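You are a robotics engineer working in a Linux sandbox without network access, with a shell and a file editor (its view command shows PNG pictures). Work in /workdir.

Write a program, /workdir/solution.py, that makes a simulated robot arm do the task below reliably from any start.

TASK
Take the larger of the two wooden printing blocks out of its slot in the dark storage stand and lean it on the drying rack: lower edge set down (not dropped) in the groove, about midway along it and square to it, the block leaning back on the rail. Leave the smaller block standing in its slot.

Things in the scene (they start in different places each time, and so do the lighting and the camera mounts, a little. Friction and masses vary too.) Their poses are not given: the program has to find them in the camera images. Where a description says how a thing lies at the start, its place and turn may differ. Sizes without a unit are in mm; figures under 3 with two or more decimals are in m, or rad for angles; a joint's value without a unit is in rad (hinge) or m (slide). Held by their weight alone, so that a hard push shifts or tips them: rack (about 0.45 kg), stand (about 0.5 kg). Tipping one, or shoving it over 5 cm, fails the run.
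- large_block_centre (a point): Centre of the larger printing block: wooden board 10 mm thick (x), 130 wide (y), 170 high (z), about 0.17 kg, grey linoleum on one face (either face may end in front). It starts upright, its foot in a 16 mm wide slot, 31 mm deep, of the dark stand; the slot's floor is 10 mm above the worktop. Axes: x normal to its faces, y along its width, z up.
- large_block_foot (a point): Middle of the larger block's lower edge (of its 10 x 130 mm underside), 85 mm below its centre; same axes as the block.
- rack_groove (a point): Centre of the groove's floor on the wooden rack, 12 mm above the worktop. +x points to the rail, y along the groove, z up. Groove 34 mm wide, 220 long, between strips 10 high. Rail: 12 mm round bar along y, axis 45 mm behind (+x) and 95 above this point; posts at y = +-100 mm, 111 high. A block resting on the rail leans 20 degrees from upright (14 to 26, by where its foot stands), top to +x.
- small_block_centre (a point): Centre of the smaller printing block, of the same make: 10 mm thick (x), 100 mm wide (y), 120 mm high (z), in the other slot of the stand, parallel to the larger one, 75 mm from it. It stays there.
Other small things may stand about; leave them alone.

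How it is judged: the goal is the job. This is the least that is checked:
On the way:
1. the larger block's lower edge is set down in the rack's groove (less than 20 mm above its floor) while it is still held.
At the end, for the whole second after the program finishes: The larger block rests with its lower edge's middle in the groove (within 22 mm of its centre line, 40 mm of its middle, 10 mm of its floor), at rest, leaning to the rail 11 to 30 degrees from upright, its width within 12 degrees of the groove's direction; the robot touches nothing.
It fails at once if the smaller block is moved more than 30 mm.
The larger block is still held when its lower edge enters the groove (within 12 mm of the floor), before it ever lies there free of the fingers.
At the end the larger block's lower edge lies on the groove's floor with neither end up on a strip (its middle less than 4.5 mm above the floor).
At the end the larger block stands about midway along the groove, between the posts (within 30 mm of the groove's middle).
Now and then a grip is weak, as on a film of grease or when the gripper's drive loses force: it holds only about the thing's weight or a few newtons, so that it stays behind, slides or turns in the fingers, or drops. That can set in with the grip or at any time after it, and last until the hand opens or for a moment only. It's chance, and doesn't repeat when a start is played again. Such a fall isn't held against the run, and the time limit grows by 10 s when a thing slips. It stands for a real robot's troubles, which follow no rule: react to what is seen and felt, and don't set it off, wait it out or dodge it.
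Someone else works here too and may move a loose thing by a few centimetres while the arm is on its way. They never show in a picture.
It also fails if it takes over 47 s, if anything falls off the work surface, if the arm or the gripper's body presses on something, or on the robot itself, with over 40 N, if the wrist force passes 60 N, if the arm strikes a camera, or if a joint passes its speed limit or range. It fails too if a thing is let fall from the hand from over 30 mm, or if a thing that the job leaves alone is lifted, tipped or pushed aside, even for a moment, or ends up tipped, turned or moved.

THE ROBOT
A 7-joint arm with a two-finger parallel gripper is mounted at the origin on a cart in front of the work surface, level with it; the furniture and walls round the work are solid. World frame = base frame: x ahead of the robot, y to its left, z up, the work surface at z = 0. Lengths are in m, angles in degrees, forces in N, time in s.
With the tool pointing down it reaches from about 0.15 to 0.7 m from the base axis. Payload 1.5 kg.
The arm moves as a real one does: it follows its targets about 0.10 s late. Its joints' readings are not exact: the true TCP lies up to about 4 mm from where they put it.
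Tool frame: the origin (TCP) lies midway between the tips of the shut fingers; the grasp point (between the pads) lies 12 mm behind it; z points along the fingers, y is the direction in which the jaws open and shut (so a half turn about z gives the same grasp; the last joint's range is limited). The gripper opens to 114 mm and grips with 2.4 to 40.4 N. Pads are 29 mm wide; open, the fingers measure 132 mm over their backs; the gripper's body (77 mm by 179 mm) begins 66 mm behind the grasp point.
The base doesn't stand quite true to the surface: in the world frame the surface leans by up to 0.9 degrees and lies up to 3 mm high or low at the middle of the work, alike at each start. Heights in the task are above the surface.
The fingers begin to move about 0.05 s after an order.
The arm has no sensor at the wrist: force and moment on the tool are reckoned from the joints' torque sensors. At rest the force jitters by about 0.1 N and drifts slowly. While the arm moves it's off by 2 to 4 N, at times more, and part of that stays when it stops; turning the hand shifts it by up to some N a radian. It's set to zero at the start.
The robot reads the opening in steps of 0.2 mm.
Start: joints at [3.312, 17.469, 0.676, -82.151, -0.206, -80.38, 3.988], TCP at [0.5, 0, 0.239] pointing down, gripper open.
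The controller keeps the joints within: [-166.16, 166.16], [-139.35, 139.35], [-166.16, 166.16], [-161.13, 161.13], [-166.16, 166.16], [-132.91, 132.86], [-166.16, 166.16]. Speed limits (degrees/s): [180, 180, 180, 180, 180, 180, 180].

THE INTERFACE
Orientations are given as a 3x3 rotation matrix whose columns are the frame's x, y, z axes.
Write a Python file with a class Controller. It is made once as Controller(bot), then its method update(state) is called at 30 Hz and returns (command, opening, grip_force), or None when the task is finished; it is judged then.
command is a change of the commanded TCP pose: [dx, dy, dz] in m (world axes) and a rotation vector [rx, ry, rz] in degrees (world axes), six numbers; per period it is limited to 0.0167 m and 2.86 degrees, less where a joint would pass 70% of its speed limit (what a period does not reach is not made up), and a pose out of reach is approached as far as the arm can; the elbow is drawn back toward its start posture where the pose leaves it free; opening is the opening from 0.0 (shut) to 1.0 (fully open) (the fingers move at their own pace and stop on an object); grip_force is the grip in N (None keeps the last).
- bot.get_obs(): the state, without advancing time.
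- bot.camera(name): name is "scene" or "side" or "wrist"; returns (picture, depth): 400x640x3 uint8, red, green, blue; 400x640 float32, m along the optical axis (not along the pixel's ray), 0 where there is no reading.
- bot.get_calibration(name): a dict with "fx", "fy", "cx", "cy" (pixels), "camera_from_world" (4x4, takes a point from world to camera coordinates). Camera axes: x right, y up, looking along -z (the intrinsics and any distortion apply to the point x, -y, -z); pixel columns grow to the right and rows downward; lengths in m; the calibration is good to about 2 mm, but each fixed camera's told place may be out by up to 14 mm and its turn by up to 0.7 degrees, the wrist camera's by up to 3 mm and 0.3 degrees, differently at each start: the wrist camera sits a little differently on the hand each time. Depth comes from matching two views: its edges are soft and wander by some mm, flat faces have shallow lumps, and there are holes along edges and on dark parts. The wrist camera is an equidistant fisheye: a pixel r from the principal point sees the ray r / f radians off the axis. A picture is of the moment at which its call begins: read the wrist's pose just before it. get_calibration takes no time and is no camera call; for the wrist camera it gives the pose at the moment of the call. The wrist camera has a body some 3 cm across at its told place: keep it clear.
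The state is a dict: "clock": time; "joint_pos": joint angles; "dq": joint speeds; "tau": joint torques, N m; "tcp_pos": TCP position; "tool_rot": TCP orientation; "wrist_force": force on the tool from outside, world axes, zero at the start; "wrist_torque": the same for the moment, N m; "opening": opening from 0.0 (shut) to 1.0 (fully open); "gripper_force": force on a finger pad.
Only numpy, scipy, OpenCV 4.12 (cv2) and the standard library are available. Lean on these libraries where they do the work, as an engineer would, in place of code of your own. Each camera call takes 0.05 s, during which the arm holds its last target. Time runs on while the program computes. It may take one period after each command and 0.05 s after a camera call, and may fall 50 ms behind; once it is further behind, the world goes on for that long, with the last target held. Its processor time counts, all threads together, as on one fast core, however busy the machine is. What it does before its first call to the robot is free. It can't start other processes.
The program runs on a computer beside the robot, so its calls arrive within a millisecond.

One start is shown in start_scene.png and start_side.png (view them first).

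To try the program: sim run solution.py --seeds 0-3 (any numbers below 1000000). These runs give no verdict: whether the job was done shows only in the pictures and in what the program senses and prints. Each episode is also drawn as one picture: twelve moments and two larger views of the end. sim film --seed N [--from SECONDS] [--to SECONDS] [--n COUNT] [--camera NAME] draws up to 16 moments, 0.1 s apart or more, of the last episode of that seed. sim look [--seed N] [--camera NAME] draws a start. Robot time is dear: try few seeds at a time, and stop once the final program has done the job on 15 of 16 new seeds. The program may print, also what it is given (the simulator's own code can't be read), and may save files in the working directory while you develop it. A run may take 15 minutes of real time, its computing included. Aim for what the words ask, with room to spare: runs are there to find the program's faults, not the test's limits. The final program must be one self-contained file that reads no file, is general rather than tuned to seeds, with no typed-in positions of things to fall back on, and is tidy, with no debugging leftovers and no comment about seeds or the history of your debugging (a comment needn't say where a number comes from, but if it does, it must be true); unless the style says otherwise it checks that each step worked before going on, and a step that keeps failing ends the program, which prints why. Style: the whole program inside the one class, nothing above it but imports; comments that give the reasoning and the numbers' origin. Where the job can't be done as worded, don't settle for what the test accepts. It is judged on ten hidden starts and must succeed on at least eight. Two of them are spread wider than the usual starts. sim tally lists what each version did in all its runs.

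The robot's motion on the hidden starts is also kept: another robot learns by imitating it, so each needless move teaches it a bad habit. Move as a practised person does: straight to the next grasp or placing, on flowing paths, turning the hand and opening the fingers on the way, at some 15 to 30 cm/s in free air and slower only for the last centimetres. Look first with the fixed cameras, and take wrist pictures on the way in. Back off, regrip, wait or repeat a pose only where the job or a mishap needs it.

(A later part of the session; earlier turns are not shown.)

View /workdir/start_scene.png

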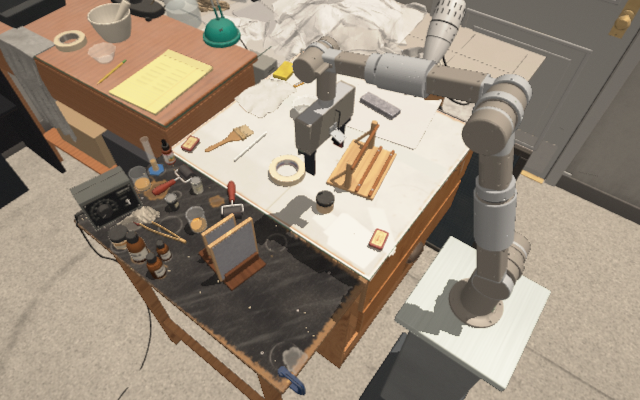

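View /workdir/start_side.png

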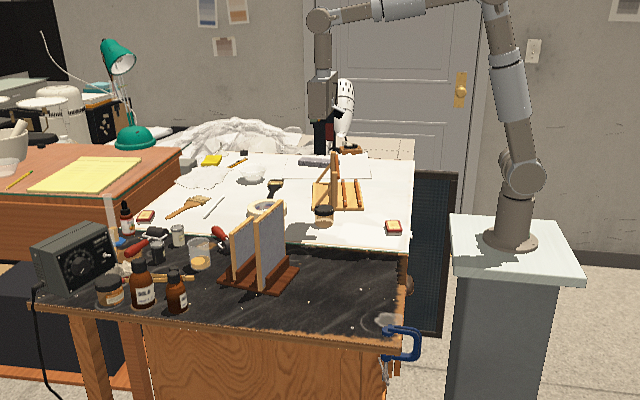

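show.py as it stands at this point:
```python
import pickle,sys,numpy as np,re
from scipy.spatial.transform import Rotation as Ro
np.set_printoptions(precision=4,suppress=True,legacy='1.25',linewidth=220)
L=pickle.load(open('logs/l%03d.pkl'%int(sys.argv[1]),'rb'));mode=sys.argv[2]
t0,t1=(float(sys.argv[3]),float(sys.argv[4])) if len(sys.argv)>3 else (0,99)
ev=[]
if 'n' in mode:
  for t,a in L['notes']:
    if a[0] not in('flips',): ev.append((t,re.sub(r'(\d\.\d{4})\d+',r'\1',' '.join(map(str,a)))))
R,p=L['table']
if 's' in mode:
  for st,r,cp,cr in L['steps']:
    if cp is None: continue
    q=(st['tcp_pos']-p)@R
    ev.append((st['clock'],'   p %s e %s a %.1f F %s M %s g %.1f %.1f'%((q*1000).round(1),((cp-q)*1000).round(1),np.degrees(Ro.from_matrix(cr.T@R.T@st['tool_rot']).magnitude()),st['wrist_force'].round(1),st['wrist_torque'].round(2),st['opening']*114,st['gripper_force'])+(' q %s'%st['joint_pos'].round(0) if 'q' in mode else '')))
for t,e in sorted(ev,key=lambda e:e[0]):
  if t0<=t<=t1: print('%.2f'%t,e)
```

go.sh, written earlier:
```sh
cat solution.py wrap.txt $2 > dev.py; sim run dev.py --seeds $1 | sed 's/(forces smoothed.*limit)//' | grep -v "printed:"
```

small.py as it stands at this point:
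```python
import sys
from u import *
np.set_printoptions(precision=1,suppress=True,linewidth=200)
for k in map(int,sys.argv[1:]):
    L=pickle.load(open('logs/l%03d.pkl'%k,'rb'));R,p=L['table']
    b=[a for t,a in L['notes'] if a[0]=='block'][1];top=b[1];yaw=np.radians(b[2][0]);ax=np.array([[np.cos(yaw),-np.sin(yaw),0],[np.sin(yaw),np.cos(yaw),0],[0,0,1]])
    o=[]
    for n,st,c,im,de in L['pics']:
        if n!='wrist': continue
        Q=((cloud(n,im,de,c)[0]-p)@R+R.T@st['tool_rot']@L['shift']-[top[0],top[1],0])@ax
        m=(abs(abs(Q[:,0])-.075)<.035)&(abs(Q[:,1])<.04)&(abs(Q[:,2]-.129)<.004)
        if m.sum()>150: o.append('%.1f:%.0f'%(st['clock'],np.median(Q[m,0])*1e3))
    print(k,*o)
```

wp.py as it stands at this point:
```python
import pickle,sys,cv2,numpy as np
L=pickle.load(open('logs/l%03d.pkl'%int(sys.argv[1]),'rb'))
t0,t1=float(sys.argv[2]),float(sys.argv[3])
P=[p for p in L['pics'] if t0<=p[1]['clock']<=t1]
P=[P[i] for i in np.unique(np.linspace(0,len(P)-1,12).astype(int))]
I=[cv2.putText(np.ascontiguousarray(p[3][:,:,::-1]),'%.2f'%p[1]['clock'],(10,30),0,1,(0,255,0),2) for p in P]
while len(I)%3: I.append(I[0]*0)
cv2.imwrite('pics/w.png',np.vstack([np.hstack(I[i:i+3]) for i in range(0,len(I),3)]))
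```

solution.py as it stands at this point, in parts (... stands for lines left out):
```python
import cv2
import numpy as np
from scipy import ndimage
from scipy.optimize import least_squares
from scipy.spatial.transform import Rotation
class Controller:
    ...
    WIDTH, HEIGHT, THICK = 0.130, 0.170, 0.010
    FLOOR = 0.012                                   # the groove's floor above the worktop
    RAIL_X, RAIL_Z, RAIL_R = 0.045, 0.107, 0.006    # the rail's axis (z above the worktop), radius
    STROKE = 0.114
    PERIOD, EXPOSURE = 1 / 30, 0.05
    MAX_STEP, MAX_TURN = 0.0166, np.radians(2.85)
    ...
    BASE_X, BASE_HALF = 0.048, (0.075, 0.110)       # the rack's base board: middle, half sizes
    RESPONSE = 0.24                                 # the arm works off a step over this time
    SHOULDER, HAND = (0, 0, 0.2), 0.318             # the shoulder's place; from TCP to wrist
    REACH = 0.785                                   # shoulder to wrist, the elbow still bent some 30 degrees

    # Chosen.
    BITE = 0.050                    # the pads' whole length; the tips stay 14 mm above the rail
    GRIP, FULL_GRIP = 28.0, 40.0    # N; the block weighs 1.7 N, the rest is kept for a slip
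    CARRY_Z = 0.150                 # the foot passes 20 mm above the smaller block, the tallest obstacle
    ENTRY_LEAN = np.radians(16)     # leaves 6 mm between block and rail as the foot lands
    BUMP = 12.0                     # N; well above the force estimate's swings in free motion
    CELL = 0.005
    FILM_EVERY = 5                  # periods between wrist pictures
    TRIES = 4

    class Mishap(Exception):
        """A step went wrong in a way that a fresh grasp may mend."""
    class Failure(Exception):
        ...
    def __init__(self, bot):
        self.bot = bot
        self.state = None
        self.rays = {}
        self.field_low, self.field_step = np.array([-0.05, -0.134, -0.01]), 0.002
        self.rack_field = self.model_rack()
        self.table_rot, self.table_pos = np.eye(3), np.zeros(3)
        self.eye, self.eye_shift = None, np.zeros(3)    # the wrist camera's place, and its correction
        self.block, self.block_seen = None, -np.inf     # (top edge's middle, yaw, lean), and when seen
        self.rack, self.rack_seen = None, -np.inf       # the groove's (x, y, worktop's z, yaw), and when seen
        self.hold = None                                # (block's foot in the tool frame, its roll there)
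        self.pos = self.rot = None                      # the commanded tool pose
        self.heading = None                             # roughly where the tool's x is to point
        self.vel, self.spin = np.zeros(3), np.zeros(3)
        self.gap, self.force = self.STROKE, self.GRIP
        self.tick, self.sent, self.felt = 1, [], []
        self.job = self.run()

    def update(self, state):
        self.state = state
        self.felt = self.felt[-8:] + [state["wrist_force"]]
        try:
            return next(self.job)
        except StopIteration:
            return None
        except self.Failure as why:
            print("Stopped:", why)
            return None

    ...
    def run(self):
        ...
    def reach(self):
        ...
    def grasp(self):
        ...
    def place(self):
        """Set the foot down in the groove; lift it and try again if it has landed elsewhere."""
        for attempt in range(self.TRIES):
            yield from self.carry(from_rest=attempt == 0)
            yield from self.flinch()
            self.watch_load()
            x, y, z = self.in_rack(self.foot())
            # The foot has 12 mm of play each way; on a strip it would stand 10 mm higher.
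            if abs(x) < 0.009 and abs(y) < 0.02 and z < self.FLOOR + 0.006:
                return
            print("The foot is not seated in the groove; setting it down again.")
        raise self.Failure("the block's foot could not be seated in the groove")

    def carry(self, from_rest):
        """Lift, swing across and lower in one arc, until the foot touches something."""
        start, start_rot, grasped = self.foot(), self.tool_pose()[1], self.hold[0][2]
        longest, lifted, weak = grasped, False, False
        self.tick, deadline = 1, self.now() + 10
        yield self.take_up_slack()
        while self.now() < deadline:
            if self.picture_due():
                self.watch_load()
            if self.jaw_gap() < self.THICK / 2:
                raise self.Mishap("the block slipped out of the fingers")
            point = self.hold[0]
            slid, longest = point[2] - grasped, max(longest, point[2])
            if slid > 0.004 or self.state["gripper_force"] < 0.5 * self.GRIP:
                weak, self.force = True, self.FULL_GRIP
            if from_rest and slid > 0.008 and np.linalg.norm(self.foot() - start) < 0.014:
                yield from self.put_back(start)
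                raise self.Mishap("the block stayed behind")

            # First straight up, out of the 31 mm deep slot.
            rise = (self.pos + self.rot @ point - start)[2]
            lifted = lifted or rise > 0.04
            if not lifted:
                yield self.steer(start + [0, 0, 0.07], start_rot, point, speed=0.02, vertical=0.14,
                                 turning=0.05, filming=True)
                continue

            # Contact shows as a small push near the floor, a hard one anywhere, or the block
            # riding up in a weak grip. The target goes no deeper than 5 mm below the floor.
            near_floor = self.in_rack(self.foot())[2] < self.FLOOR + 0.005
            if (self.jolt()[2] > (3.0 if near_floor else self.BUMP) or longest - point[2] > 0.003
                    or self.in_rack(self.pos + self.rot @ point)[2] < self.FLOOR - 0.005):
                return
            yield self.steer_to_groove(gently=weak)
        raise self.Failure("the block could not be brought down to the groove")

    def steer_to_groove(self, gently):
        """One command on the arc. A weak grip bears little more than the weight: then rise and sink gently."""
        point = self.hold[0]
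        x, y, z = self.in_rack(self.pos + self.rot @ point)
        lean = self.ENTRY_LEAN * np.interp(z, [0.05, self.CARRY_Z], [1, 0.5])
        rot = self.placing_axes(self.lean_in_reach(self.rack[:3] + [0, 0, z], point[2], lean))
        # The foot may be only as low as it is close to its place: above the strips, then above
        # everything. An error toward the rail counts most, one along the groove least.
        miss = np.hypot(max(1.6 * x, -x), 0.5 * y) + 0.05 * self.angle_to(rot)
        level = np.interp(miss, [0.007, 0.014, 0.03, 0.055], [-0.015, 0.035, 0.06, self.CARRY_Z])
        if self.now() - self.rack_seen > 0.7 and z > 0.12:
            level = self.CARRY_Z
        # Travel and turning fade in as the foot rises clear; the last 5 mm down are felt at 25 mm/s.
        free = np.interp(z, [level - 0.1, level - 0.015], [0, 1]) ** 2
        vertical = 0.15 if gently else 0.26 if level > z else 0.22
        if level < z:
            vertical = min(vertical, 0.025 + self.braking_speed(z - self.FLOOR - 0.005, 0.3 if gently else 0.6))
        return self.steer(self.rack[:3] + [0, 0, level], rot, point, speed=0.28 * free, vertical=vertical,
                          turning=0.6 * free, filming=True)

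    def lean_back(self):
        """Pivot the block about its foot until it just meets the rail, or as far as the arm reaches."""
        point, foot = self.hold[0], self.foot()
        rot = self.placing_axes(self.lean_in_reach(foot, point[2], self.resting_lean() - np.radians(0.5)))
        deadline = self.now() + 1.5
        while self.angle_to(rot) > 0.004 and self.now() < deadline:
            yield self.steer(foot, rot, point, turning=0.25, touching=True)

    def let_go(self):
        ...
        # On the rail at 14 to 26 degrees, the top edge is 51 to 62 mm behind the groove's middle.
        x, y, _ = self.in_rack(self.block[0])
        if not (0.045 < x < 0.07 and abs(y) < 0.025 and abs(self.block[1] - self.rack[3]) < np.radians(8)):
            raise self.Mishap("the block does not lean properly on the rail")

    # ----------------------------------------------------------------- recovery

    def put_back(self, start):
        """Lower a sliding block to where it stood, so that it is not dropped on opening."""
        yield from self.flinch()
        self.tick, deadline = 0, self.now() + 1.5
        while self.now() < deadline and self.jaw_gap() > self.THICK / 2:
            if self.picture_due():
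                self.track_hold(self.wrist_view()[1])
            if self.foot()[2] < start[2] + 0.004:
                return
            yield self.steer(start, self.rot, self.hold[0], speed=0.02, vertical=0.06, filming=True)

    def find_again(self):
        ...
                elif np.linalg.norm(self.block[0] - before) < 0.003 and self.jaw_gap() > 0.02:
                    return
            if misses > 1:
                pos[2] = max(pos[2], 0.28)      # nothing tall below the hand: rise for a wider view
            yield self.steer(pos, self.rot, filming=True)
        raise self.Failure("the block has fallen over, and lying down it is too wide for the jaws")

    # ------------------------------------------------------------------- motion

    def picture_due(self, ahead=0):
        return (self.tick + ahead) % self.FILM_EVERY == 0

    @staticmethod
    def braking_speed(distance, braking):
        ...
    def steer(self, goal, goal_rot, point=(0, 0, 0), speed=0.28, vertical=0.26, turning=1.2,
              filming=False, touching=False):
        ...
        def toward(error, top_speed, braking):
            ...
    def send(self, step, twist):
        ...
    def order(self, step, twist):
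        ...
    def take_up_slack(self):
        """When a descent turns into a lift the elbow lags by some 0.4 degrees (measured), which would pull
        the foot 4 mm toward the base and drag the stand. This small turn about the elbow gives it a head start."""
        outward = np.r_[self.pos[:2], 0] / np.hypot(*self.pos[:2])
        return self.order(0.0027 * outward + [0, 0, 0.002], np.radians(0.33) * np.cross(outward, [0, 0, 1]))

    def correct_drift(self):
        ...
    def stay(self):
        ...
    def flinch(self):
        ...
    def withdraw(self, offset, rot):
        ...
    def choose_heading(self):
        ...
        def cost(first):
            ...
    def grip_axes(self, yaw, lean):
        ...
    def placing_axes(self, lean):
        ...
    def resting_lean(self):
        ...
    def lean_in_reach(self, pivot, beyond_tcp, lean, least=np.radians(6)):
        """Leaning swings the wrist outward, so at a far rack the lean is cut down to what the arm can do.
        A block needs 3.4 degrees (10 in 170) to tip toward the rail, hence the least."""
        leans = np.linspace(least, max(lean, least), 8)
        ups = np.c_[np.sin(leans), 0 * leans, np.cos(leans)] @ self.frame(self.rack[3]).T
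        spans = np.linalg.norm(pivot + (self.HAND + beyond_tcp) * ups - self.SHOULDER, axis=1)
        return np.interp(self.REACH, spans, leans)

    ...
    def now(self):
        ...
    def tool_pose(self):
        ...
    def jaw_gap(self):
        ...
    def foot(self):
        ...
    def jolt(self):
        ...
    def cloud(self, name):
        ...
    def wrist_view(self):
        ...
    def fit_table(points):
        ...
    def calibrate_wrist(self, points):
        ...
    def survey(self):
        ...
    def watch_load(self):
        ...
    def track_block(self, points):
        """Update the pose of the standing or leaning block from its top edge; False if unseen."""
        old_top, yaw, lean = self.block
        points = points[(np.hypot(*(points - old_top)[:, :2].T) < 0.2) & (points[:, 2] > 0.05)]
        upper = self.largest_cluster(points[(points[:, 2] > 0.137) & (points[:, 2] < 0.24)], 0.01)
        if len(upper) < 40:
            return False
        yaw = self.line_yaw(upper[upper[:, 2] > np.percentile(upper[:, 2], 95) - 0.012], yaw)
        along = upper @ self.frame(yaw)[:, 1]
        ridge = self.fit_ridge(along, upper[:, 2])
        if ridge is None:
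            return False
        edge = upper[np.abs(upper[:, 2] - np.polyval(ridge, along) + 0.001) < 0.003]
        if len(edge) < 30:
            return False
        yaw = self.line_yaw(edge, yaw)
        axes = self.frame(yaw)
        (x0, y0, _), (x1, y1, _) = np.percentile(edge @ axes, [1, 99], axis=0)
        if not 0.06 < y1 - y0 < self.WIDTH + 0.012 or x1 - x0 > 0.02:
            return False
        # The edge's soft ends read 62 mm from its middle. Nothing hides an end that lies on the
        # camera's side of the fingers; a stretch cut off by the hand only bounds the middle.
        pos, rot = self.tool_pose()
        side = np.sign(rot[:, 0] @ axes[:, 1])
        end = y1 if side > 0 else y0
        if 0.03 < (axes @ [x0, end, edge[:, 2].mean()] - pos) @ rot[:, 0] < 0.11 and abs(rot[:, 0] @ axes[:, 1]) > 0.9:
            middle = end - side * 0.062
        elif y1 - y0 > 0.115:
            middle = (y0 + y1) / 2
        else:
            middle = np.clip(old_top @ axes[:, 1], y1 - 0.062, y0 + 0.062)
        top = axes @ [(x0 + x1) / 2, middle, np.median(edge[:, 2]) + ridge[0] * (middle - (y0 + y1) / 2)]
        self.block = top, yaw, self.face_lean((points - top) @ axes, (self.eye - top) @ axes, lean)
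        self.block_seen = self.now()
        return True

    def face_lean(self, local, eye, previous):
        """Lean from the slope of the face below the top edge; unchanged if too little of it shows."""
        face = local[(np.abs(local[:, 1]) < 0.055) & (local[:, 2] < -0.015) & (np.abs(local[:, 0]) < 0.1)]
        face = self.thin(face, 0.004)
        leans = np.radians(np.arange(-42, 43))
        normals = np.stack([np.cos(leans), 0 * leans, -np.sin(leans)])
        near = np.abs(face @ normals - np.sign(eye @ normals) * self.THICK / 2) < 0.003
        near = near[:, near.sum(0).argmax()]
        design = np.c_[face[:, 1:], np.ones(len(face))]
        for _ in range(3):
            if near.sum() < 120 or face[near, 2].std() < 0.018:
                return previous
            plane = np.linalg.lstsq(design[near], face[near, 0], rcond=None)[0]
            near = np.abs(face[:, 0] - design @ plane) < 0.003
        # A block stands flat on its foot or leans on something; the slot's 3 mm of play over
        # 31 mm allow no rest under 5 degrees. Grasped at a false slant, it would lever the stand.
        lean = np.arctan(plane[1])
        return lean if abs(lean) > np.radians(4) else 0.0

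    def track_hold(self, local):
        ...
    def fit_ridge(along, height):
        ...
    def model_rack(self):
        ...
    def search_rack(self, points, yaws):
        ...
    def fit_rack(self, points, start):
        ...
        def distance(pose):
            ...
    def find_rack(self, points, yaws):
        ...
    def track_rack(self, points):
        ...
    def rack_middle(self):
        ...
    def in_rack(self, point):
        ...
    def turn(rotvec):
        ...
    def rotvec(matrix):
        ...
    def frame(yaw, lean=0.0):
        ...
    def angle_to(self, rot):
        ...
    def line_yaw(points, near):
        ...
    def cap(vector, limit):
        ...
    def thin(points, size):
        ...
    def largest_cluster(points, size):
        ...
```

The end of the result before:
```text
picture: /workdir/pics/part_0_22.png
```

```bash
cd /workdir; python3 -c "
import cv2,numpy as np
I=cv2.imread('pics/part_0_22.png');print(I.shape);h,w=I.shape[0]//4,I.shape[1]//4
T=[cv2.resize(I[i*h+int(h*.35):i*h+int(h*.8),j*w+int(w*.25):j*w+int(w*.55)],(400,450),interpolation=cv2.INTER_CUBIC) for i in range(4) for j in range(4)]
cv2.imwrite('pics/t.png',np.vstack([np.hstack(T[i:i+4]) for i in range(0,16,4)]))"
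```

View /workdir/pics/t.png

```text
(900, 1200, 3)
```

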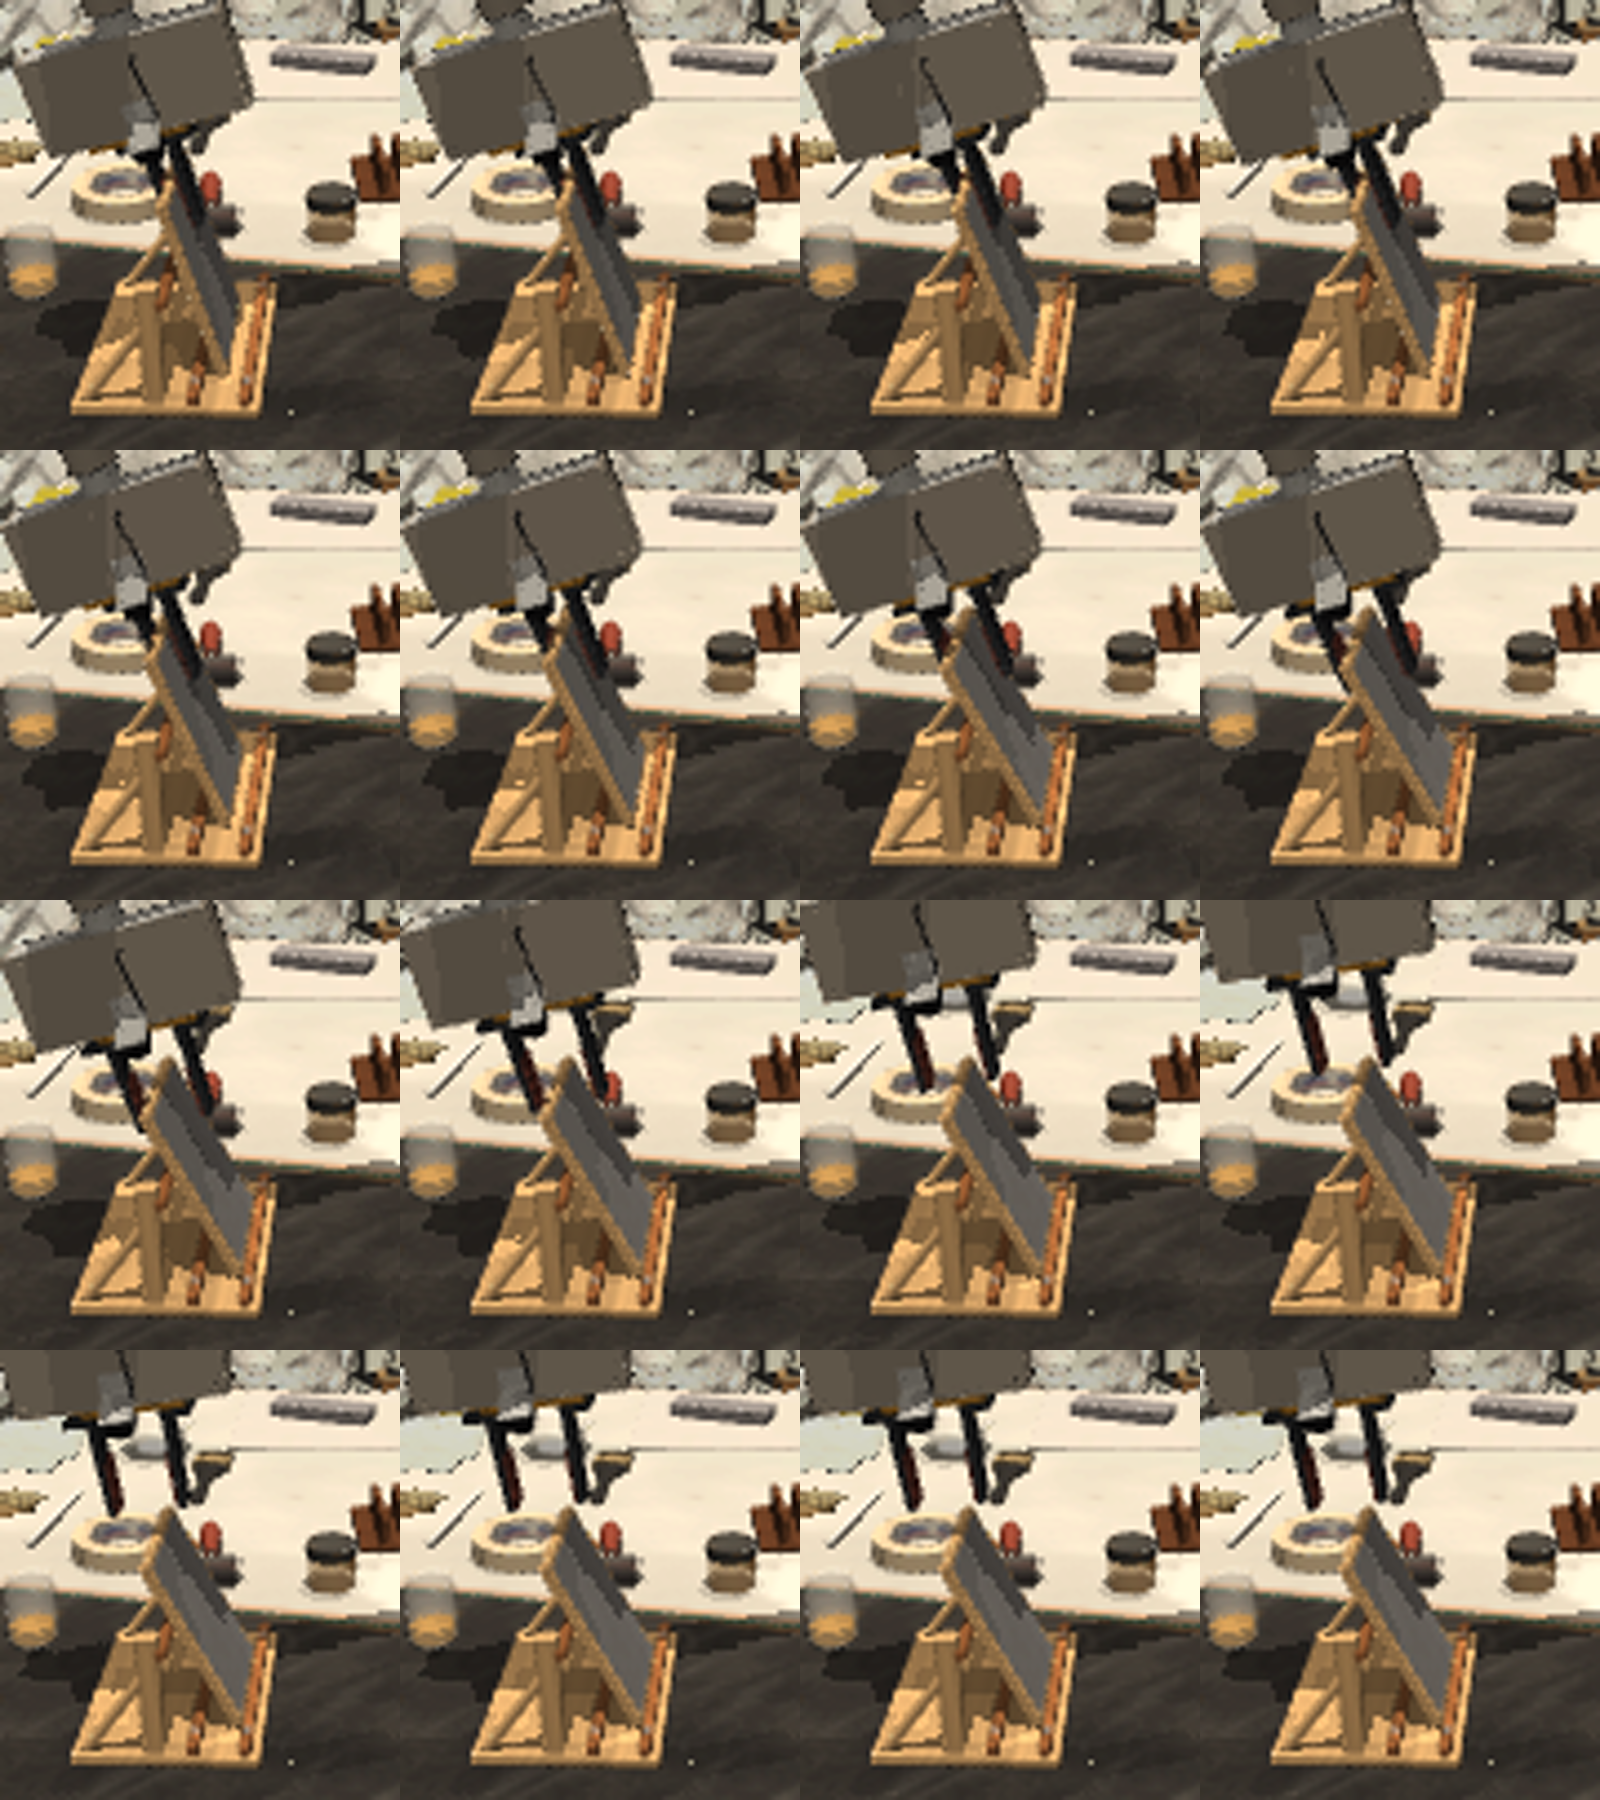

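```bash
cd /workdir; python3 - <<'E'
s=open('solution.py').read()
def rep(a,b):
    global s
    assert s.count(a)==1,a
    s=s.replace(a,b)
rep('''    ENTRY_LEAN = np.radians(16)     # leaves 6 mm between block and rail as the foot lands
''','''    FOOT_X = 0.003                  # off the groove's middle: an 18 degree lean; at 20 the foot tends to skid
    ENTRY_LEAN = np.radians(14)     # leaves 6 mm between block and rail as the foot lands
''')
a=s.index("        # The foot may be only as low");b=s.index("    def lean_back")
s=s[:a]+'''        # Coming down a little in front of its place, the foot gives the rail a wide berth.
        aim = np.interp(z, [0.04, 0.11], [self.FOOT_X, -0.01])
        # The foot may be only as low as it is close to that line: above the strips, then above
        # everything. An error toward the rail counts most, one along the groove least.
        miss = np.hypot(max(1.3 * (x - aim), 0.7 * (aim - x)), 0.5 * y) + 0.05 * self.angle_to(rot)
        level = np.interp(miss, [0.007, 0.014, 0.03, 0.055], [-0.015, 0.035, 0.06, self.CARRY_Z])
        if self.now() - self.rack_seen > 0.7 and z > 0.12:
            level = self.CARRY_Z
        # Travel and turning fade in as the foot rises clear; just above the groove nothing is in the way.
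        free = np.interp(z, [level - 0.1, level - 0.015], [0, 1]) ** 2
        if -0.045 < x < 0.04 and abs(y) < 0.06 and z > 0.03:
            free = 1.0
        vertical = 0.15 if gently else 0.26 if level > z else 0.22
        if level < z:   # the last 5 mm are felt at 25 mm/s
            vertical = min(vertical, 0.025 + self.braking_speed(z - self.FLOOR - 0.005, 0.3 if gently else 0.6))
        goal = self.rack[:3] + self.frame(self.rack[3]) @ [aim, 0, level]
        return self.steer(goal, rot, point, speed=0.28 * free, vertical=vertical, turning=0.6 * free, filming=True)

'''+s[b:]
rep("self.resting_lean() - np.radians(0.5))","self.resting_lean())")
rep("if abs(x) < 0.009 and","if abs(x) < 0.01 and")
rep("0.0027 * outward + [0, 0, 0.002], np.radians(0.33)","0.0021 * outward + [0, 0, 0.0015], np.radians(0.26)")
open('solution.py','w').write(s)
T='''
def fault(s,r):
    m=s.mem
    if s.phase=='carry' and 'on' not in m and (%s): m['on']=s.now(); s.note('FAULT')
    if 'on' in m and 'off' not in m:
        if r[1]>.1 or s.now()-m['on']>%f: m['off']=1
        else: return r[0],%s,r[2]
    return r
'''
open('fC.txt','w').write(T%("s.now()-s.t0>1.5 and s.foot()[2]<0.135",0.16,"0.0105/.114"))
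open('fD.txt','w').write(T%("s.now()-s.t0>1.3",0.16,"0.0105/.114"))
open('fB.txt','w').write(T%("s.foot()[2]>0.05",0.16,"0.0105/.114"))
E
sh go.sh 20-20 fA.txt; sh go.sh 26-27 fB.txt; sh go.sh 28-29 fC.txt; sh go.sh 30-30 fD.txt; sim tally | tail -5
```

```text
seed 20: ran (12.32 s)
  peaks : {'wrist_N': 8.09, 'joint_speed': 0.55}; upsets: ['rack was moved 26 mm at 8.6 s']
    Mishap: the block stayed behind
    Done: the block leans on the rack.
    log 25 hold [[  0.5 119.1   0.2]] range [ 3.8 31.4  0.9] q4max -68 q6 97 q7 94 dtmax 0.083
    0.10 reach | 2.02 grasp | 2.37 carry | 2.37 FAULT | 2.80 put_back | 3.15 find_again | 5.97 reach | 6.45 grasp | 6.75 carry | 9.68 lean_back | 9.68 foot [ 2.2 -0.5 12.1] | 10.13 let_go | 10.97 end [ 54.6  -0.5 173.9] 0.3
seed 20 drawn, picture: /workdir/pics/film_38_20.png
1 run
seed 26: ran (10.75 s)
  peaks : {'wrist_N': 7.21, 'joint_speed': 0.62}
    Mishap: the block slipped out of the fingers
    Done: the block leans on the rack.
    log 27 hold [[ -4.  120.4   0.4]] range [17.5  9.4  6.9] q4max -69 q6 96 q7 114 dtmax 0.083
    0.10 reach | 2.10 grasp | 2.40 carry | 2.95 FAULT | 3.35 find_again | 4.00 reach | 5.05 grasp | 5.40 carry | 8.15 lean_back | 8.15 foot [ 4.5  4.  12.5] | 8.50 let_go | 9.40 end [ 58.5   6.3 166.6] -0.3
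seed 27: ran (11.03 s)
  peaks : {'wrist_N': 6.4, 'joint_speed': 0.49}; upsets: ['rack was moved 32 mm at 7.1 s']
    Mishap: the block slipped out of the fingers
    Done: the block leans on the rack.
    log 26 hold [[ -2.  119.5   0.3]] range [5.2 8.5 0.4] q4max -35 q6 106 q7 123 dtmax 0.083
    0.10 reach | 1.92 grasp | 2.22 carry | 2.77 FAULT | 3.17 find_again | 3.78 reach | 4.83 grasp | 5.18 carry | 8.37 lean_back | 8.37 foot [ 1.9 -0.9 12.5] | 8.82 let_go | 9.68 end [ 55.9  -0.8 173.3] -0.1
seed 26 drawn, picture: /workdir/pics/film_40_26.png
seed 27 drawn, picture: /workdir/pics/film_40_27.png
2 run
seed 28: ran (10.6 s)
  peaks : {'wrist_N': 3.95, 'joint_speed': 0.49}
    Mishap: the block slipped out of the fingers
    Done: the block leans on the rack.
    log 28 hold [[  2.2 119.7  -0.4]] range [ 2.6 48.   0.5] q4max -55 q6 106 q7 109 dtmax 0.083
    0.10 reach | 1.88 grasp | 2.18 carry | 4.35 FAULT | 4.68 find_again | 5.52 reach | 6.32 grasp | 6.62 carry | 8.07 lean_back | 8.07 foot [ 4.4  0.5 12.9] | 8.45 let_go | 9.25 end [ 53.8  -0.6 175.4] 0.1
seed 29: ran (10.75 s)
  peaks : {'wrist_N': 4.8, 'joint_speed': 0.47}
    The foot is not seated in the groove; setting it down again.
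    Mishap: the block slipped out of the fingers
    Done: the block leans on the rack.
    log 29 hold [[  1.5 119.6  -0.2]] range [ 3.6 62.8  0.7] q4max -39 q6 116 q7 95 dtmax 0.083
    0.10 reach | 2.20 grasp | 2.50 carry | 4.42 FAULT | 5.02 carry | 5.10 find_again | 5.45 reach | 6.37 grasp | 6.67 carry | 8.18 lean_back | 8.18 foot [ 4.3  0.6 12.8] | 8.57 let_go | 9.40 end [ 59.7  -0.  166.3] 0.3
seed 28 drawn, picture: /workdir/pics/film_42_28.png
seed 29 drawn, picture: /workdir/pics/film_42_29.png
2 run
seed 30: ran (12.83 s)
  peaks : {'wrist_N': 3.68, 'joint_speed': 0.72}
    Mishap: the block stayed behind
    Mishap: the block stayed behind
    Mishap: the block slipped out of the fingers
    Stopped: the block has fallen over, and lying down it is too wide for the jaws
    log 30 hold [[ -5.  120.   -0.1]] range [11.1 34.2  1.3] q4max -77 q6 93 q7 100 dtmax 0.083
    0.10 reach | 2.02 grasp | 2.37 carry | 2.80 put_back | 3.15 find_again | 3.80 reach | 4.32 grasp | 4.62 carry | 5.05 put_back | 5.40 find_again | 5.83 reach | 6.35 grasp | 6.65 carry | 8.03 FAULT | 8.47 find_again
seed 30 drawn, picture: /workdir/pics/film_43_30.png
1 run
version 10, dev.py: 1 runs, on seeds 20; peak wrist force 8 N, highest fall 0 mm, largest shift of a thing to be left alone 0 mm
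version 11, dev.py: 2 runs, on seeds 26-27; peak wrist force 7 N, highest fall 37 mm, largest shift of a thing to be left alone 22 mm
version 12, dev.py: 2 runs, on seeds 28-29; peak wrist force 5 N, highest fall 65 mm, largest shift of a thing to be left alone 0 mm
version 13, dev.py: 1 runs, on seeds 30; peak wrist force 4 N, highest fall 100 mm, largest shift of a thing to be left alone 4 mm
The program as it stands hasn't run.
```

```bash
cd /workdir; python3 show.py 30 ns 2.3 3.3 | sed -E 's/M \[[^]]*\]//'| cut -c1-110; python3 show.py 30 ns 4.5 5.3 | sed -E 's/M \[[^]]*\]//'| cut -c1-110; python3 show.py 30 n 6.6 8.5 | grep hold; echo; python3 show.py 25 n 2.7 6.1 | cut -c1-100; for k in 27 26; do echo; python3 show.py $k n 2.7 5.5 | cut -c1-100; done
sed -i "s/for n,st,c,im,de in L\['pics'\]:/for n,st,c,im,de in L['pics']:\n        de=de\/2e4 if de.dtype=='u2' else de; im=np.zeros((400,640,3))/" small.py; python3 small.py 26 27 30
```

View /workdir/pics/film_43_30.png

```text
2.30    p [379.8 278.1 130. ] e [-2.4  3.2  1.1] a 0.5 F [ 0.7  0.7 -0.7]  g 14.1 0.0
2.33    p [379.6 277.8 129.9] e [-2.2  3.4  1.2] a 0.5 F [ 0.5  1.4 -0.2]  g 10.5 0.0
2.37 hold [-0.005  0.     0.12 ] -0.0525 [0.3769 0.2812 0.0099]
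2.37 carry
2.37    p [379.5 277.7 129.9] e [-2.1  3.5  1.2] a 0.5 F [0.8 1.1 0.5]  g 9.8 28.0
2.45    p [379.5 277.7 129.9] e [-1.9  3.3  2.2] a 0.3 F [1.  1.3 1.8]  g 9.8 28.0
2.48    p [379.5 277.6 129.8] e [-1.6  2.9  4.3] a 0.2 F [1.1 1.2 1.4]  g 9.8 28.0
2.52    p [379.5 277.6 129.9] e [-1.2  2.3  7.5] a 0.2 F [ 1.1  1.2 -1.5]  g 9.8 21.0
2.55    p [379.4 277.6 130.3] e [-0.4  1.2 15.1] a 0.2 F [ 1.2  0.6 -2.2]  g 10.0 9.0
2.58 hold [-0.0055  0.      0.1207] 0.1950 [0.3764 0.2815 0.0109]
2.58 rack [ 0.4664 -0.1567  0.0002 -0.1895] False
2.58    p [379.5 277.7 131.6] e [-0.1  0.1 21.7] a 0.2 F [ 1.8  0.8 -1.5]  g 10.0 7.2
2.67    p [380.3 277.5 139. ] e [-0.7  0.1 18.8] a 0.4 F [ 1.5 -0.3 -1.2]  g 10.0 6.7
2.70    p [380.5 277.4 142.3] e [-0.8  0.  19.9] a 0.4 F [ 0.9 -0.3 -2.8]  g 10.0 6.7
2.73    p [380.7 277.3 146.8] e [-0.9  0.  19.8] a 0.5 F [ 1.2 -0.9 -1.8]  g 10.0 6.7
2.77    p [380.9 277.1 151.8] e [-1.   0.2 22.8] a 0.5 F [ 0.9 -0.3 -1.6]  g 10.0 6.7
2.80 hold [-0.0078  0.      0.1466] 0.4420 [0.3765 0.2818 0.0101]
2.80 rack [ 0.4664 -0.1567  0.0002 -0.1895] False
2.80 put_back
2.80    p [381.  276.9 156.8] e [-1.2  0.4  3.6] a 0.5 F [ 1.3  0.5 -2.4]  g 10.0 6.7
2.88    p [381.4 276.6 169.3] e [ -1.6   0.6 -11.8] a 0.5 F [-0.2  1.2  3.4]  g 10.0 6.7
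2.92    p [382.8 277.3 169.9] e [ -2.9  -0.1 -12.4] a 0.4 F [-0.8  1.7  4. ]  g 10.0 6.7
2.95    p [384.4 278.2 167.2] e [-4.5 -1.  -9.7] a 0.6 F [1.5 1.3 0.6]  g 10.2 6.7
2.98    p [384.4 278.2 164.3] e [-4.6 -1.  -6.8] a 0.7 F [1.6 1.6 0.2]  g 10.3 6.7
3.02    p [382.9 276.9 162.5] e [-3.1  0.3 -5. ] a 0.4 F [0.7 0.5 1.1]  g 10.2 6.7
3.05    p [382.2 276.4 161.4] e [-2.4  0.8 -3.9] a 0.4 F [0.1 0.3 0.9]  g 10.0 6.7
3.08    p [383.1 276.9 161. ] e [-3.2  0.4 -3.5] a 0.5 F [1.4 1.9 0.3]  g 10.2 6.7
3.12    p [383.3 277.  160.9] e [-3.5  0.2 -3.4] a 0.5 F [0.9 1.5 0.6]  g 10.2 6.7
3.15 hold [-0.0099  0.      0.1505] 0.6436 [0.3788 0.2847 0.0103]
3.15 find_again
3.15    p [383.2 276.9 160.8] e [-3.3  0.3 -0.7] a 0.5 F [-0.1  1.4  0.8]  g 10.2 6.7
3.23    p [383.3 276.9 160.5] e [-2.3  0.2 -0.1] a 0.5 F [0.2 1.7 0.8]  g 10.2 6.7
3.27    p [383.3 276.9 160.6] e [-1.5  0.1 -0. ] a 0.5 F [ 0.6  2.2 -0.2]  g 10.6 0.0
3.30    p [383.8 277.2 160.6] e [-1.4 -0.2 -0. ] a 0.5 F [0.2 2.2 0.4]  g 12.7 0.0
4.52    p [377.4 281.7 131.1] e [0.1 0.1 0.1] a 0.1 F [1.6 0.2 0.7]  g 17.8 0.0
4.55    p [377.8 281.9 131.1] e [-0.3 -0.1  0.1] a 0.1 F [1.9 0.4 0.3]  g 14.1 0.6
4.58    p [377.6 281.8 131. ] e [-0.1 -0.   0.2] a 0.1 F [ 0.5 -0.4 -0.1]  g 10.5 1.1
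4.62 hold [0.0011 0.     0.1212] -0.3837 [0.3781 0.2808 0.0099]
4.62 carry
4.62    p [377.5 281.8 131. ] e [-0.   0.   0.2] a 0.2 F [ 1.9 -0.  -0.2]  g 9.8 27.9
4.70    p [377.5 281.7 131. ] e [0.  0.1 1.3] a 0.1 F [ 1.8  0.1 -0.3]  g 9.8 27.9
4.73    p [377.5 281.7 131. ] e [0.  0.1 3.5] a 0.0 F [ 1.7  0.2 -0.4]  g 9.8 27.9
4.77    p [377.5 281.7 131. ] e [0.  0.1 6.7] a 0.0 F [ 1.7  0.2 -0.4]  g 9.8 27.9
4.80    p [377.4 281.6 131.2] e [ 0.1  0.2 14.6] a 0.1 F [ 2.3  0.8 -2. ]  g 10.0 15.7
4.83 hold [-0.0001  0.      0.1215] -0.0861 [0.3769 0.2811 0.0106]
4.83 rack [ 0.4664 -0.1567  0.0002 -0.1895] False
4.83    p [377.2 281.3 132.1] e [ 0.6 -0.1 21.7] a 0.2 F [ 1.8  1.2 -2.6]  g 10.0 6.4
4.92    p [377.5 281.3 141.1] e [ 0.5 -0.3 17.3] a 0.3 F [ 0.1 -0.4  0.6]  g 10.0 4.7
4.95    p [377.5 281.5 144.8] e [ 0.5 -0.6 18.2] a 0.2 F [ 1.4  0.7 -2.1]  g 10.0 4.7
4.98    p [377.5 281.6 149.4] e [ 0.6 -0.7 18.1] a 0.3 F [ 1.6  1.4 -2.3]  g 10.0 4.7
5.02    p [377.5 281.5 154.6] e [ 0.6 -0.7 21.1] a 0.3 F [ 2.1  1.1 -2. ]  g 10.0 4.7
5.05 hold [-0.0011  0.      0.1495] 0.0597 [0.3765 0.282  0.0101]
5.05 rack [ 0.4664 -0.1567  0.0002 -0.1895] False
5.05 put_back
5.05    p [377.5 281.5 159.6] e [ 0.6 -0.7  3.2] a 0.2 F [ 1.5  1.6 -2. ]  g 10.0 4.7
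5.13    p [377.9 281.5 172.1] e [  0.2  -0.8 -11.9] a 0.2 F [0.4 0.2 0.9]  g 10.0 4.7
5.17    p [379.3 282.4 172.9] e [ -1.2  -1.6 -12.7] a 0.3 F [0.9 0.6 2.1]  g 10.0 4.7
5.20    p [380.7 283.3 170.5] e [ -2.6  -2.5 -10.3] a 0.6 F [ 0.4  1.9 -0.9]  g 10.2 4.7
5.23    p [381.3 283.6 168. ] e [-3.1 -2.8 -7.8] a 0.7 F [-0.1  1.1 -0.1]  g 10.3 4.7
5.27    p [380.7 283.1 166.4] e [-2.5 -2.3 -6.2] a 0.6 F [ 1.4  1.1 -0.1]  g 10.3 4.7
5.30    p [379.2 281.9 165.5] e [-1.1 -1.1 -5.3] a 0.3 F [0.5 0.5 0.7]  g 10.2 4.7
6.65 hold [-0.0008  0.      0.1219] 0.1850 [0.3772 0.2824 0.0103]
6.87 hold [-0.0006  0.      0.1219] 0.1587 [0.3766 0.2819 0.0112]
7.08 hold [-0.0006  0.      0.1219] 0.1699 [0.3783 0.2838 0.0374]
7.30 hold [-0.0007  0.      0.1219] 0.2144 [0.377  0.2824 0.0759]
7.52 hold [-0.0002  0.      0.122 ] 0.0348 [0.3821 0.2684 0.1199]
7.73 hold [-0.0004  0.      0.1219] 0.1374 [0.3919 0.2183 0.1423]
7.95 hold [-0.0004  0.      0.122 ] 0.0999 [0.4039 0.1566 0.149 ]
8.17 hold [-0.0046  0.      0.1491] 0.8830 [0.4127 0.1011 0.1256]
8.38 hold [-0.0046  0.      0.1491] 0.8830 [0.4213 0.0439 0.1329]

2.80 hold [0.001  0.     0.1463] 0.1169 [ 0.4813 -0.1632  0.0095]
2.80 rack [0.4258 0.1881 0.0002 0.2527] False
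2.80 put_back
3.15 hold [0.0018 0.     0.1505] -0.3136 [ 0.483  -0.1627  0.0092]
3.15 find_again
3.37 noblock [ 0.4827 -0.1637  0.18  ] [-11.8232   0.    ]
3.58 block [ 0.4773 -0.1612  0.1793] [-11.3565   0.    ]
3.80 block [ 0.4809 -0.1618  0.1792] [-11.9085   0.    ]
4.02 block [ 0.4756 -0.1606  0.1794] [-11.5982   0.    ]
4.23 block [ 0.4818 -0.1619  0.1793] [-11.9318   0.    ]
4.45 block [ 0.4754 -0.1605  0.1794] [-11.5543   0.    ]
4.67 block [ 0.4817 -0.1619  0.1793] [-11.8451   0.    ]
4.88 block [ 0.4756 -0.1606  0.1793] [-11.4437   0.    ]
5.10 block [ 0.4812 -0.1623  0.1793] [-11.6005   0.    ]
5.32 block [ 0.4765 -0.1613  0.1794] [-11.7778   0.    ]
5.53 block [ 0.4805 -0.1614  0.1793] [-11.8638   0.    ]
5.75 block [ 0.4769 -0.1613  0.1793] [-11.7302   0.    ]
5.97 block [ 0.4796 -0.1619  0.1792] [-11.916   0.   ]
5.97 reach

2.83 hold [-0.0039  0.      0.1204] 0.3990 [0.4257 0.259  0.0356]
2.83 rack [ 0.424  -0.1226 -0.0001 -0.1652] False
2.95 FAULT
3.05 hold [-0.0048  0.      0.1281] 0.6777 [0.4241 0.2596 0.0667]
3.05 rack [ 0.424  -0.1226 -0.0001 -0.1652] False
3.27 hold [-0.0048  0.      0.1281] 0.6777 [0.4267 0.2498 0.1064]
3.27 rack [ 0.424  -0.1226 -0.0001 -0.1652] False
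3.35 find_again
3.78 block [0.4696 0.1849 0.1732] [-169.7884  -12.5424]
4.00 block [0.4695 0.1845 0.1735] [-169.5235  -12.3065]
4.00 reach
4.18 block [0.4696 0.1848 0.1733] [-169.8539  -12.1489]
4.40 block [0.4699 0.1848 0.1728] [-170.0947  -12.1489]
4.62 block [0.4706 0.1827 0.1722] [-170.2009  -12.1489]
4.83 block [0.4711 0.1831 0.1721] [-170.0809  -12.1489]
5.05 block [0.4712 0.1823 0.1722] [-170.1137  -12.1489]
5.05 grasp
5.40 hold [-0.0212  0.      0.1188] 7.2975 [0.4311 0.1972 0.0083]
5.40 carry

2.77 FAULT
2.87 hold [-0.0019  0.      0.1281] 0.3088 [ 0.4561 -0.129   0.0668]
2.87 rack [ 0.5747  0.2273  0.0003 -0.1413] False
3.08 hold [-0.0019  0.      0.1281] 0.3088 [ 0.4605 -0.1216  0.1068]
3.08 rack [ 0.5731  0.2268 -0.0002 -0.1375] True
3.17 find_again
3.57 block [ 0.4799 -0.1547  0.1785] [-162.9154    0.    ]
3.78 block [ 0.4801 -0.1551  0.1787] [-163.0411    0.    ]
3.78 reach
3.97 block [ 0.4803 -0.1555  0.1785] [-163.1259    0.    ]
4.18 block [ 0.4799 -0.1547  0.1785] [-163.2083    0.    ]
4.40 block [ 0.4798 -0.1559  0.1782] [-163.0587    0.    ]
4.62 block [ 0.4801 -0.1563  0.1781] [-162.9651    0.    ]
4.83 block [ 0.48   -0.1565  0.1779] [-163.0638    0.    ]
4.83 grasp
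5.18 hold [0.0027 0.     0.1201] 0.1362 [ 0.4761 -0.1594  0.0085]
5.18 carry
5.40 hold [0.0026 0.     0.1201] 0.1634 [ 0.4786 -0.1579  0.0089]
5.40 rack [ 0.5731  0.2268 -0.0002 -0.1375] False
26 0.1:76 0.3:76 0.5:75 0.7:74 0.9:73 1.1:73 1.4:71 1.6:71 1.8:71 2.2:70 2.4:71 2.6:71 2.9:71 3.1:71 3.6:72 3.8:72 4.0:72 4.2:72 4.4:72 4.6:71 4.8:71 5.2:70 5.4:84 5.6:91 5.8:92 6.0:92 6.3:93 6.5:93 6.7:95 6.9:96
27 0.9:-73 1.1:-72 1.4:-72 1.6:-72 1.8:-72 2.0:-72 2.4:-72 2.6:-72 2.8:-72 3.0:-71 3.3:-71 3.8:-71 4.0:-70 4.2:-70 4.4:-70 4.8:-70 5.0:-70 5.4:-70 5.6:-70 5.8:-70 6.0:-71 6.3:-71
30 0.1:71 0.3:71 0.5:71 0.7:71 0.9:72 1.1:72 1.4:73 1.6:73 1.8:73 2.0:73 2.4:72 2.6:73 2.8:73 3.1:73 3.4:73 3.6:72 3.8:73 4.0:73 4.2:72 4.6:72 4.8:72 5.0:73 5.4:73 5.6:72 5.8:73 6.0:73 6.2:72 6.7:72 6.9:72 7.1:73 7.3:73 7.5:73 7.7:73 8.0:73
```

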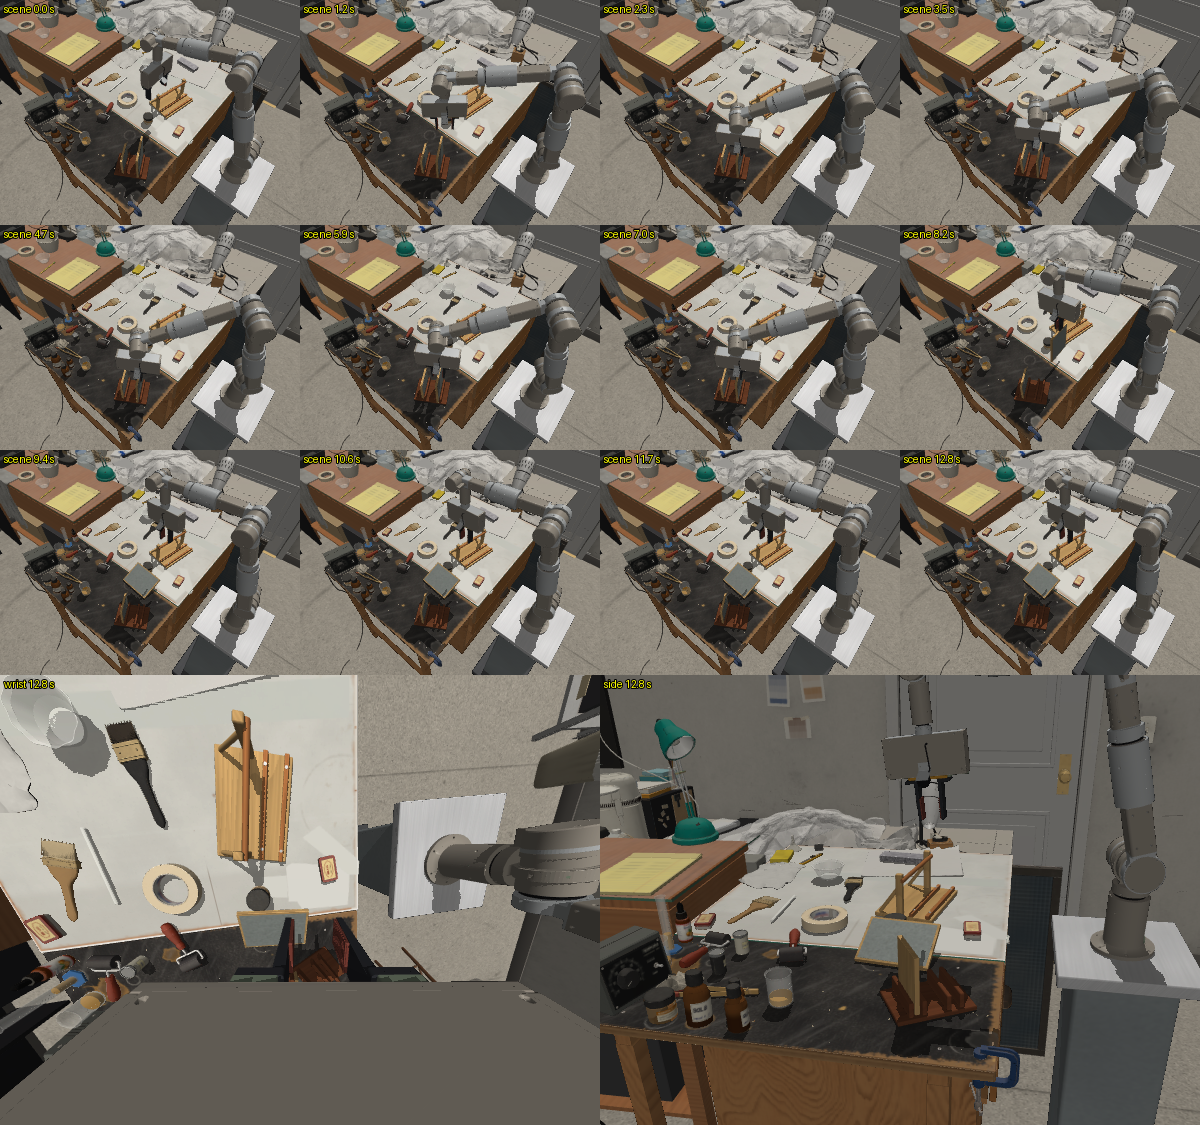

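```bash
cd /workdir; python3 - <<'E'
s=open('solution.py').read()
def rep(a,b):
    global s
    assert s.count(a)==1,a
    s=s.replace(a,b)
rep("TRIES = 4","TRIES = 5")
rep('''        self.block, self.block_seen = None, -np.inf     # (top edge's middle, yaw, lean), and when seen
''','''        self.block, self.block_seen = None, -np.inf     # (top edge's middle, yaw, lean), and when seen
        self.lean_seen = False                          # whether the last sight of it showed a face
''')
rep('''            if self.jaw_gap() < self.THICK / 2:
                raise self.Mishap("the block slipped out of the fingers")
            point = self.hold[0]
''','''            self.check_held()
            point = self.hold[0]
''')
rep('''            if slid > 0.004 or self.state["gripper_force"] < 0.5 * self.GRIP:
                weak, self.force = True, self.FULL_GRIP
            if from_rest and slid > 0.008 and np.linalg.norm(self.foot() - start) < 0.014:
                yield from self.put_back(start)
                raise self.Mishap("the block stayed behind")
''','''            # A slip is felt as a fall of the pad force, or seen. While the foot is still in the
            # slot the block can be grasped afresh; after that the groove is the place to put it.
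            if slid > 0.004 or self.state["gripper_force"] < 0.6 * self.GRIP:
                weak, self.force = True, self.FULL_GRIP
            if from_rest and weak and np.linalg.norm(self.foot() - start) < 0.018:
                yield from self.put_back(start)
                raise self.Mishap("the grip gave way as the block was lifted")
''')
rep('''            self.watch_load()
            x, y, z = self.in_rack(self.foot())
''','''            self.watch_load()
            self.check_held()
            x, y, z = self.in_rack(self.foot())
''')
a=s.index("    def put_back");b=s.index("    # ------------------------------------------------------------------- motion")
s=s[:a]+'''    def check_held(self):
        if self.jaw_gap() < self.THICK / 2:
            raise self.Mishap("the block slipped out of the fingers")

    def put_back(self, start):
        """Lower a sliding block to where it stood, so that it is not dropped on opening."""
        yield from self.flinch()
        self.tick, deadline = 0, self.now() + 1.5
        while self.now() < deadline:
            if self.picture_due():
                self.track_hold(self.wrist_view()[1])
            self.check_held()
            if self.foot()[2] < start[2] + 0.003:
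                return
            yield self.steer(start, self.rot, self.hold[0], speed=0.02, vertical=0.06, filming=True)

    def find_again(self):
        """Open the hand, and find the block once it is at rest; it must stand or lean to be grasped."""
        self.gap, self.force = 0.04, self.GRIP
        yield from self.flinch()
        goal = self.pos.copy()
        self.block = np.r_[goal[:2], 0.18], *self.block[1:]
        self.tick, deadline, misses = 1, self.now() + 4, 0
        while self.now() < deadline:
            if self.picture_due() and self.jaw_gap() > 0.02:
                before = self.block[0]
                if self.track_block(self.wrist_view()[0]):
                    top, yaw, _ = self.block
                    between_fingers = self.pos[2] < top[2] - 0.005
                    if not (between_fingers or self.lean_seen):
                        # Seen edge-on, a fallen block does not show its lean: look from one side.
                        across = self.frame(yaw)[:, 0]
                        goal = top + 0.09 * np.sign((self.eye - top) @ across) * across + [0, 0, 0.07]
                    elif np.linalg.norm(top - before) < 0.008:
                        return
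                else:
                    misses += 1
                    if misses > 1:      # nothing tall below the hand: rise for a wider view
                        goal[2] = max(goal[2], 0.28)
            yield self.steer(goal, self.rot, speed=0.2 * (self.pos[2] > 0.21), filming=True)
        raise self.Failure("no standing block is to be seen; lying down, it is too wide for the jaws")

'''+s[b:]
rep('''        self.block = top, yaw, self.face_lean((points - top) @ axes, (self.eye - top) @ axes, lean)
        self.block_seen = self.now()
''','''        seen = self.face_lean((points - top) @ axes, (self.eye - top) @ axes)
        self.lean_seen = seen is not None
        if self.now() - self.block_seen < 0.3 and np.linalg.norm(top - old_top) < 0.008:
            top = top + 0.4 * (old_top - top)   # noise, or the block rocking on its foot: average it
        self.block, self.block_seen = (top, yaw, seen if self.lean_seen else lean), self.now()
''')
rep('''    def face_lean(self, local, eye, previous):
        """Lean from the slope of the face below the top edge; unchanged if too little of it shows."""''','''    def face_lean(self, local, eye):
        """Lean from the slope of the face below the top edge; None if too little of it shows."""''')
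rep("return previous","return None")
rep('''        # A block stands flat on its foot or leans on something; the slot's 3 mm of play over
        # 31 mm allow no rest under 5 degrees. Grasped at a false slant, it would lever the stand.
''','''        # Tilted less than 3.4 degrees (10 in 170) a block rights itself, so a smaller reading means
        # upright. Grasped at a false slant, it would lever the stand aside.
''')
rep("> np.radians(4) else","> np.radians(2.5) else")
rep("        A block needs 3.4 degrees (10 in 170) to tip toward the rail, hence the least.","        The least lean still lets the block tip toward the rail.")
open('solution.py','w').write(s)
E
cat > leanchk.py <<'E'
import pickle,sys,numpy as np,glob
src=open('solution.py').read().replace("return lean if abs(lean) > np.radians(2.5) else 0.0","self.raw.append(round(float(np.degrees(lean)),1)); return 0.0")
ns={};exec(src,ns)
class Bot:
    def get_obs(s): return s.P[s.i][1]
    def get_calibration(s,n): return s.P[s.i][2]
    def camera(s,n):
        s.i+=1; im,d=s.P[s.i-1][3:]; return im,(np.float32(d/2e4) if d.dtype=='u2' else d)
for k in range(31):
    if k==18: continue
    L=pickle.load(open('logs/l%03d.pkl'%k,'rb'));b=Bot();b.P=L['pics'];b.i=0;c=ns['Controller'](b);c.raw=[];c.state=b.P[0][1];c.survey()
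    while b.P[b.i][1]['opening']>.15: c.track_block(c.wrist_view()[0])
    print(k,c.raw)
E
OMP_NUM_THREADS=1 python3 leanchk.py
```

```text
0 [-0.3, -0.2, -0.0, 0.2, 0.4, 0.2]
1 [-0.1, 0.1, -0.3, 0.2, 0.3, -0.2, -0.6]
2 [0.3, 0.0, 0.3, 0.1]
3 [0.4, 0.0, 0.3, -0.1, -0.1, -0.2]
4 [-0.0, -0.1, -0.2, 0.1]
5 [-0.2, 0.1, 0.0, 0.0, 0.3]
6 [0.1, -0.1, -0.2]
7 [-0.4, 0.1]
8 [-0.0, 0.1, 0.1, -0.3]
9 [-0.2, -0.2, -0.4, 0.1, 0.0, -0.1, -0.1]
10 [0.3, -0.1, 0.2, 0.2, 0.1]
11 [0.3, -0.1, -0.0, -0.0, 0.4, 0.1, 0.4]
12 [0.1, 0.1, 0.0, 0.2, 0.5, 0.2]
13 [-0.2, 0.0, 0.2, 0.5, 0.1, 0.0]
14 []
15 [-0.0, -0.3, -0.1, -0.5, -0.1]
16 []
17 [-0.3, -0.5, -0.0]
19 [0.0, 0.1, 0.2, -0.1, 0.2]
20 [-0.3, -0.3, 0.5]
21 [-0.3, -0.3, 0.5]
22 [0.0, 0.1, 0.2, -0.1, 0.2]
23 [0.2, 0.2, -0.1, -0.4, -0.3]
24 []
25 [-0.3, -0.5, -0.0]
26 [0.4, 0.3, -0.1, 0.5, -0.4]
27 [-0.0, -0.3, -0.0, -0.6, -0.6]
28 [-0.1, 0.3, -0.2, 0.4, 0.4]
29 []
30 []
```

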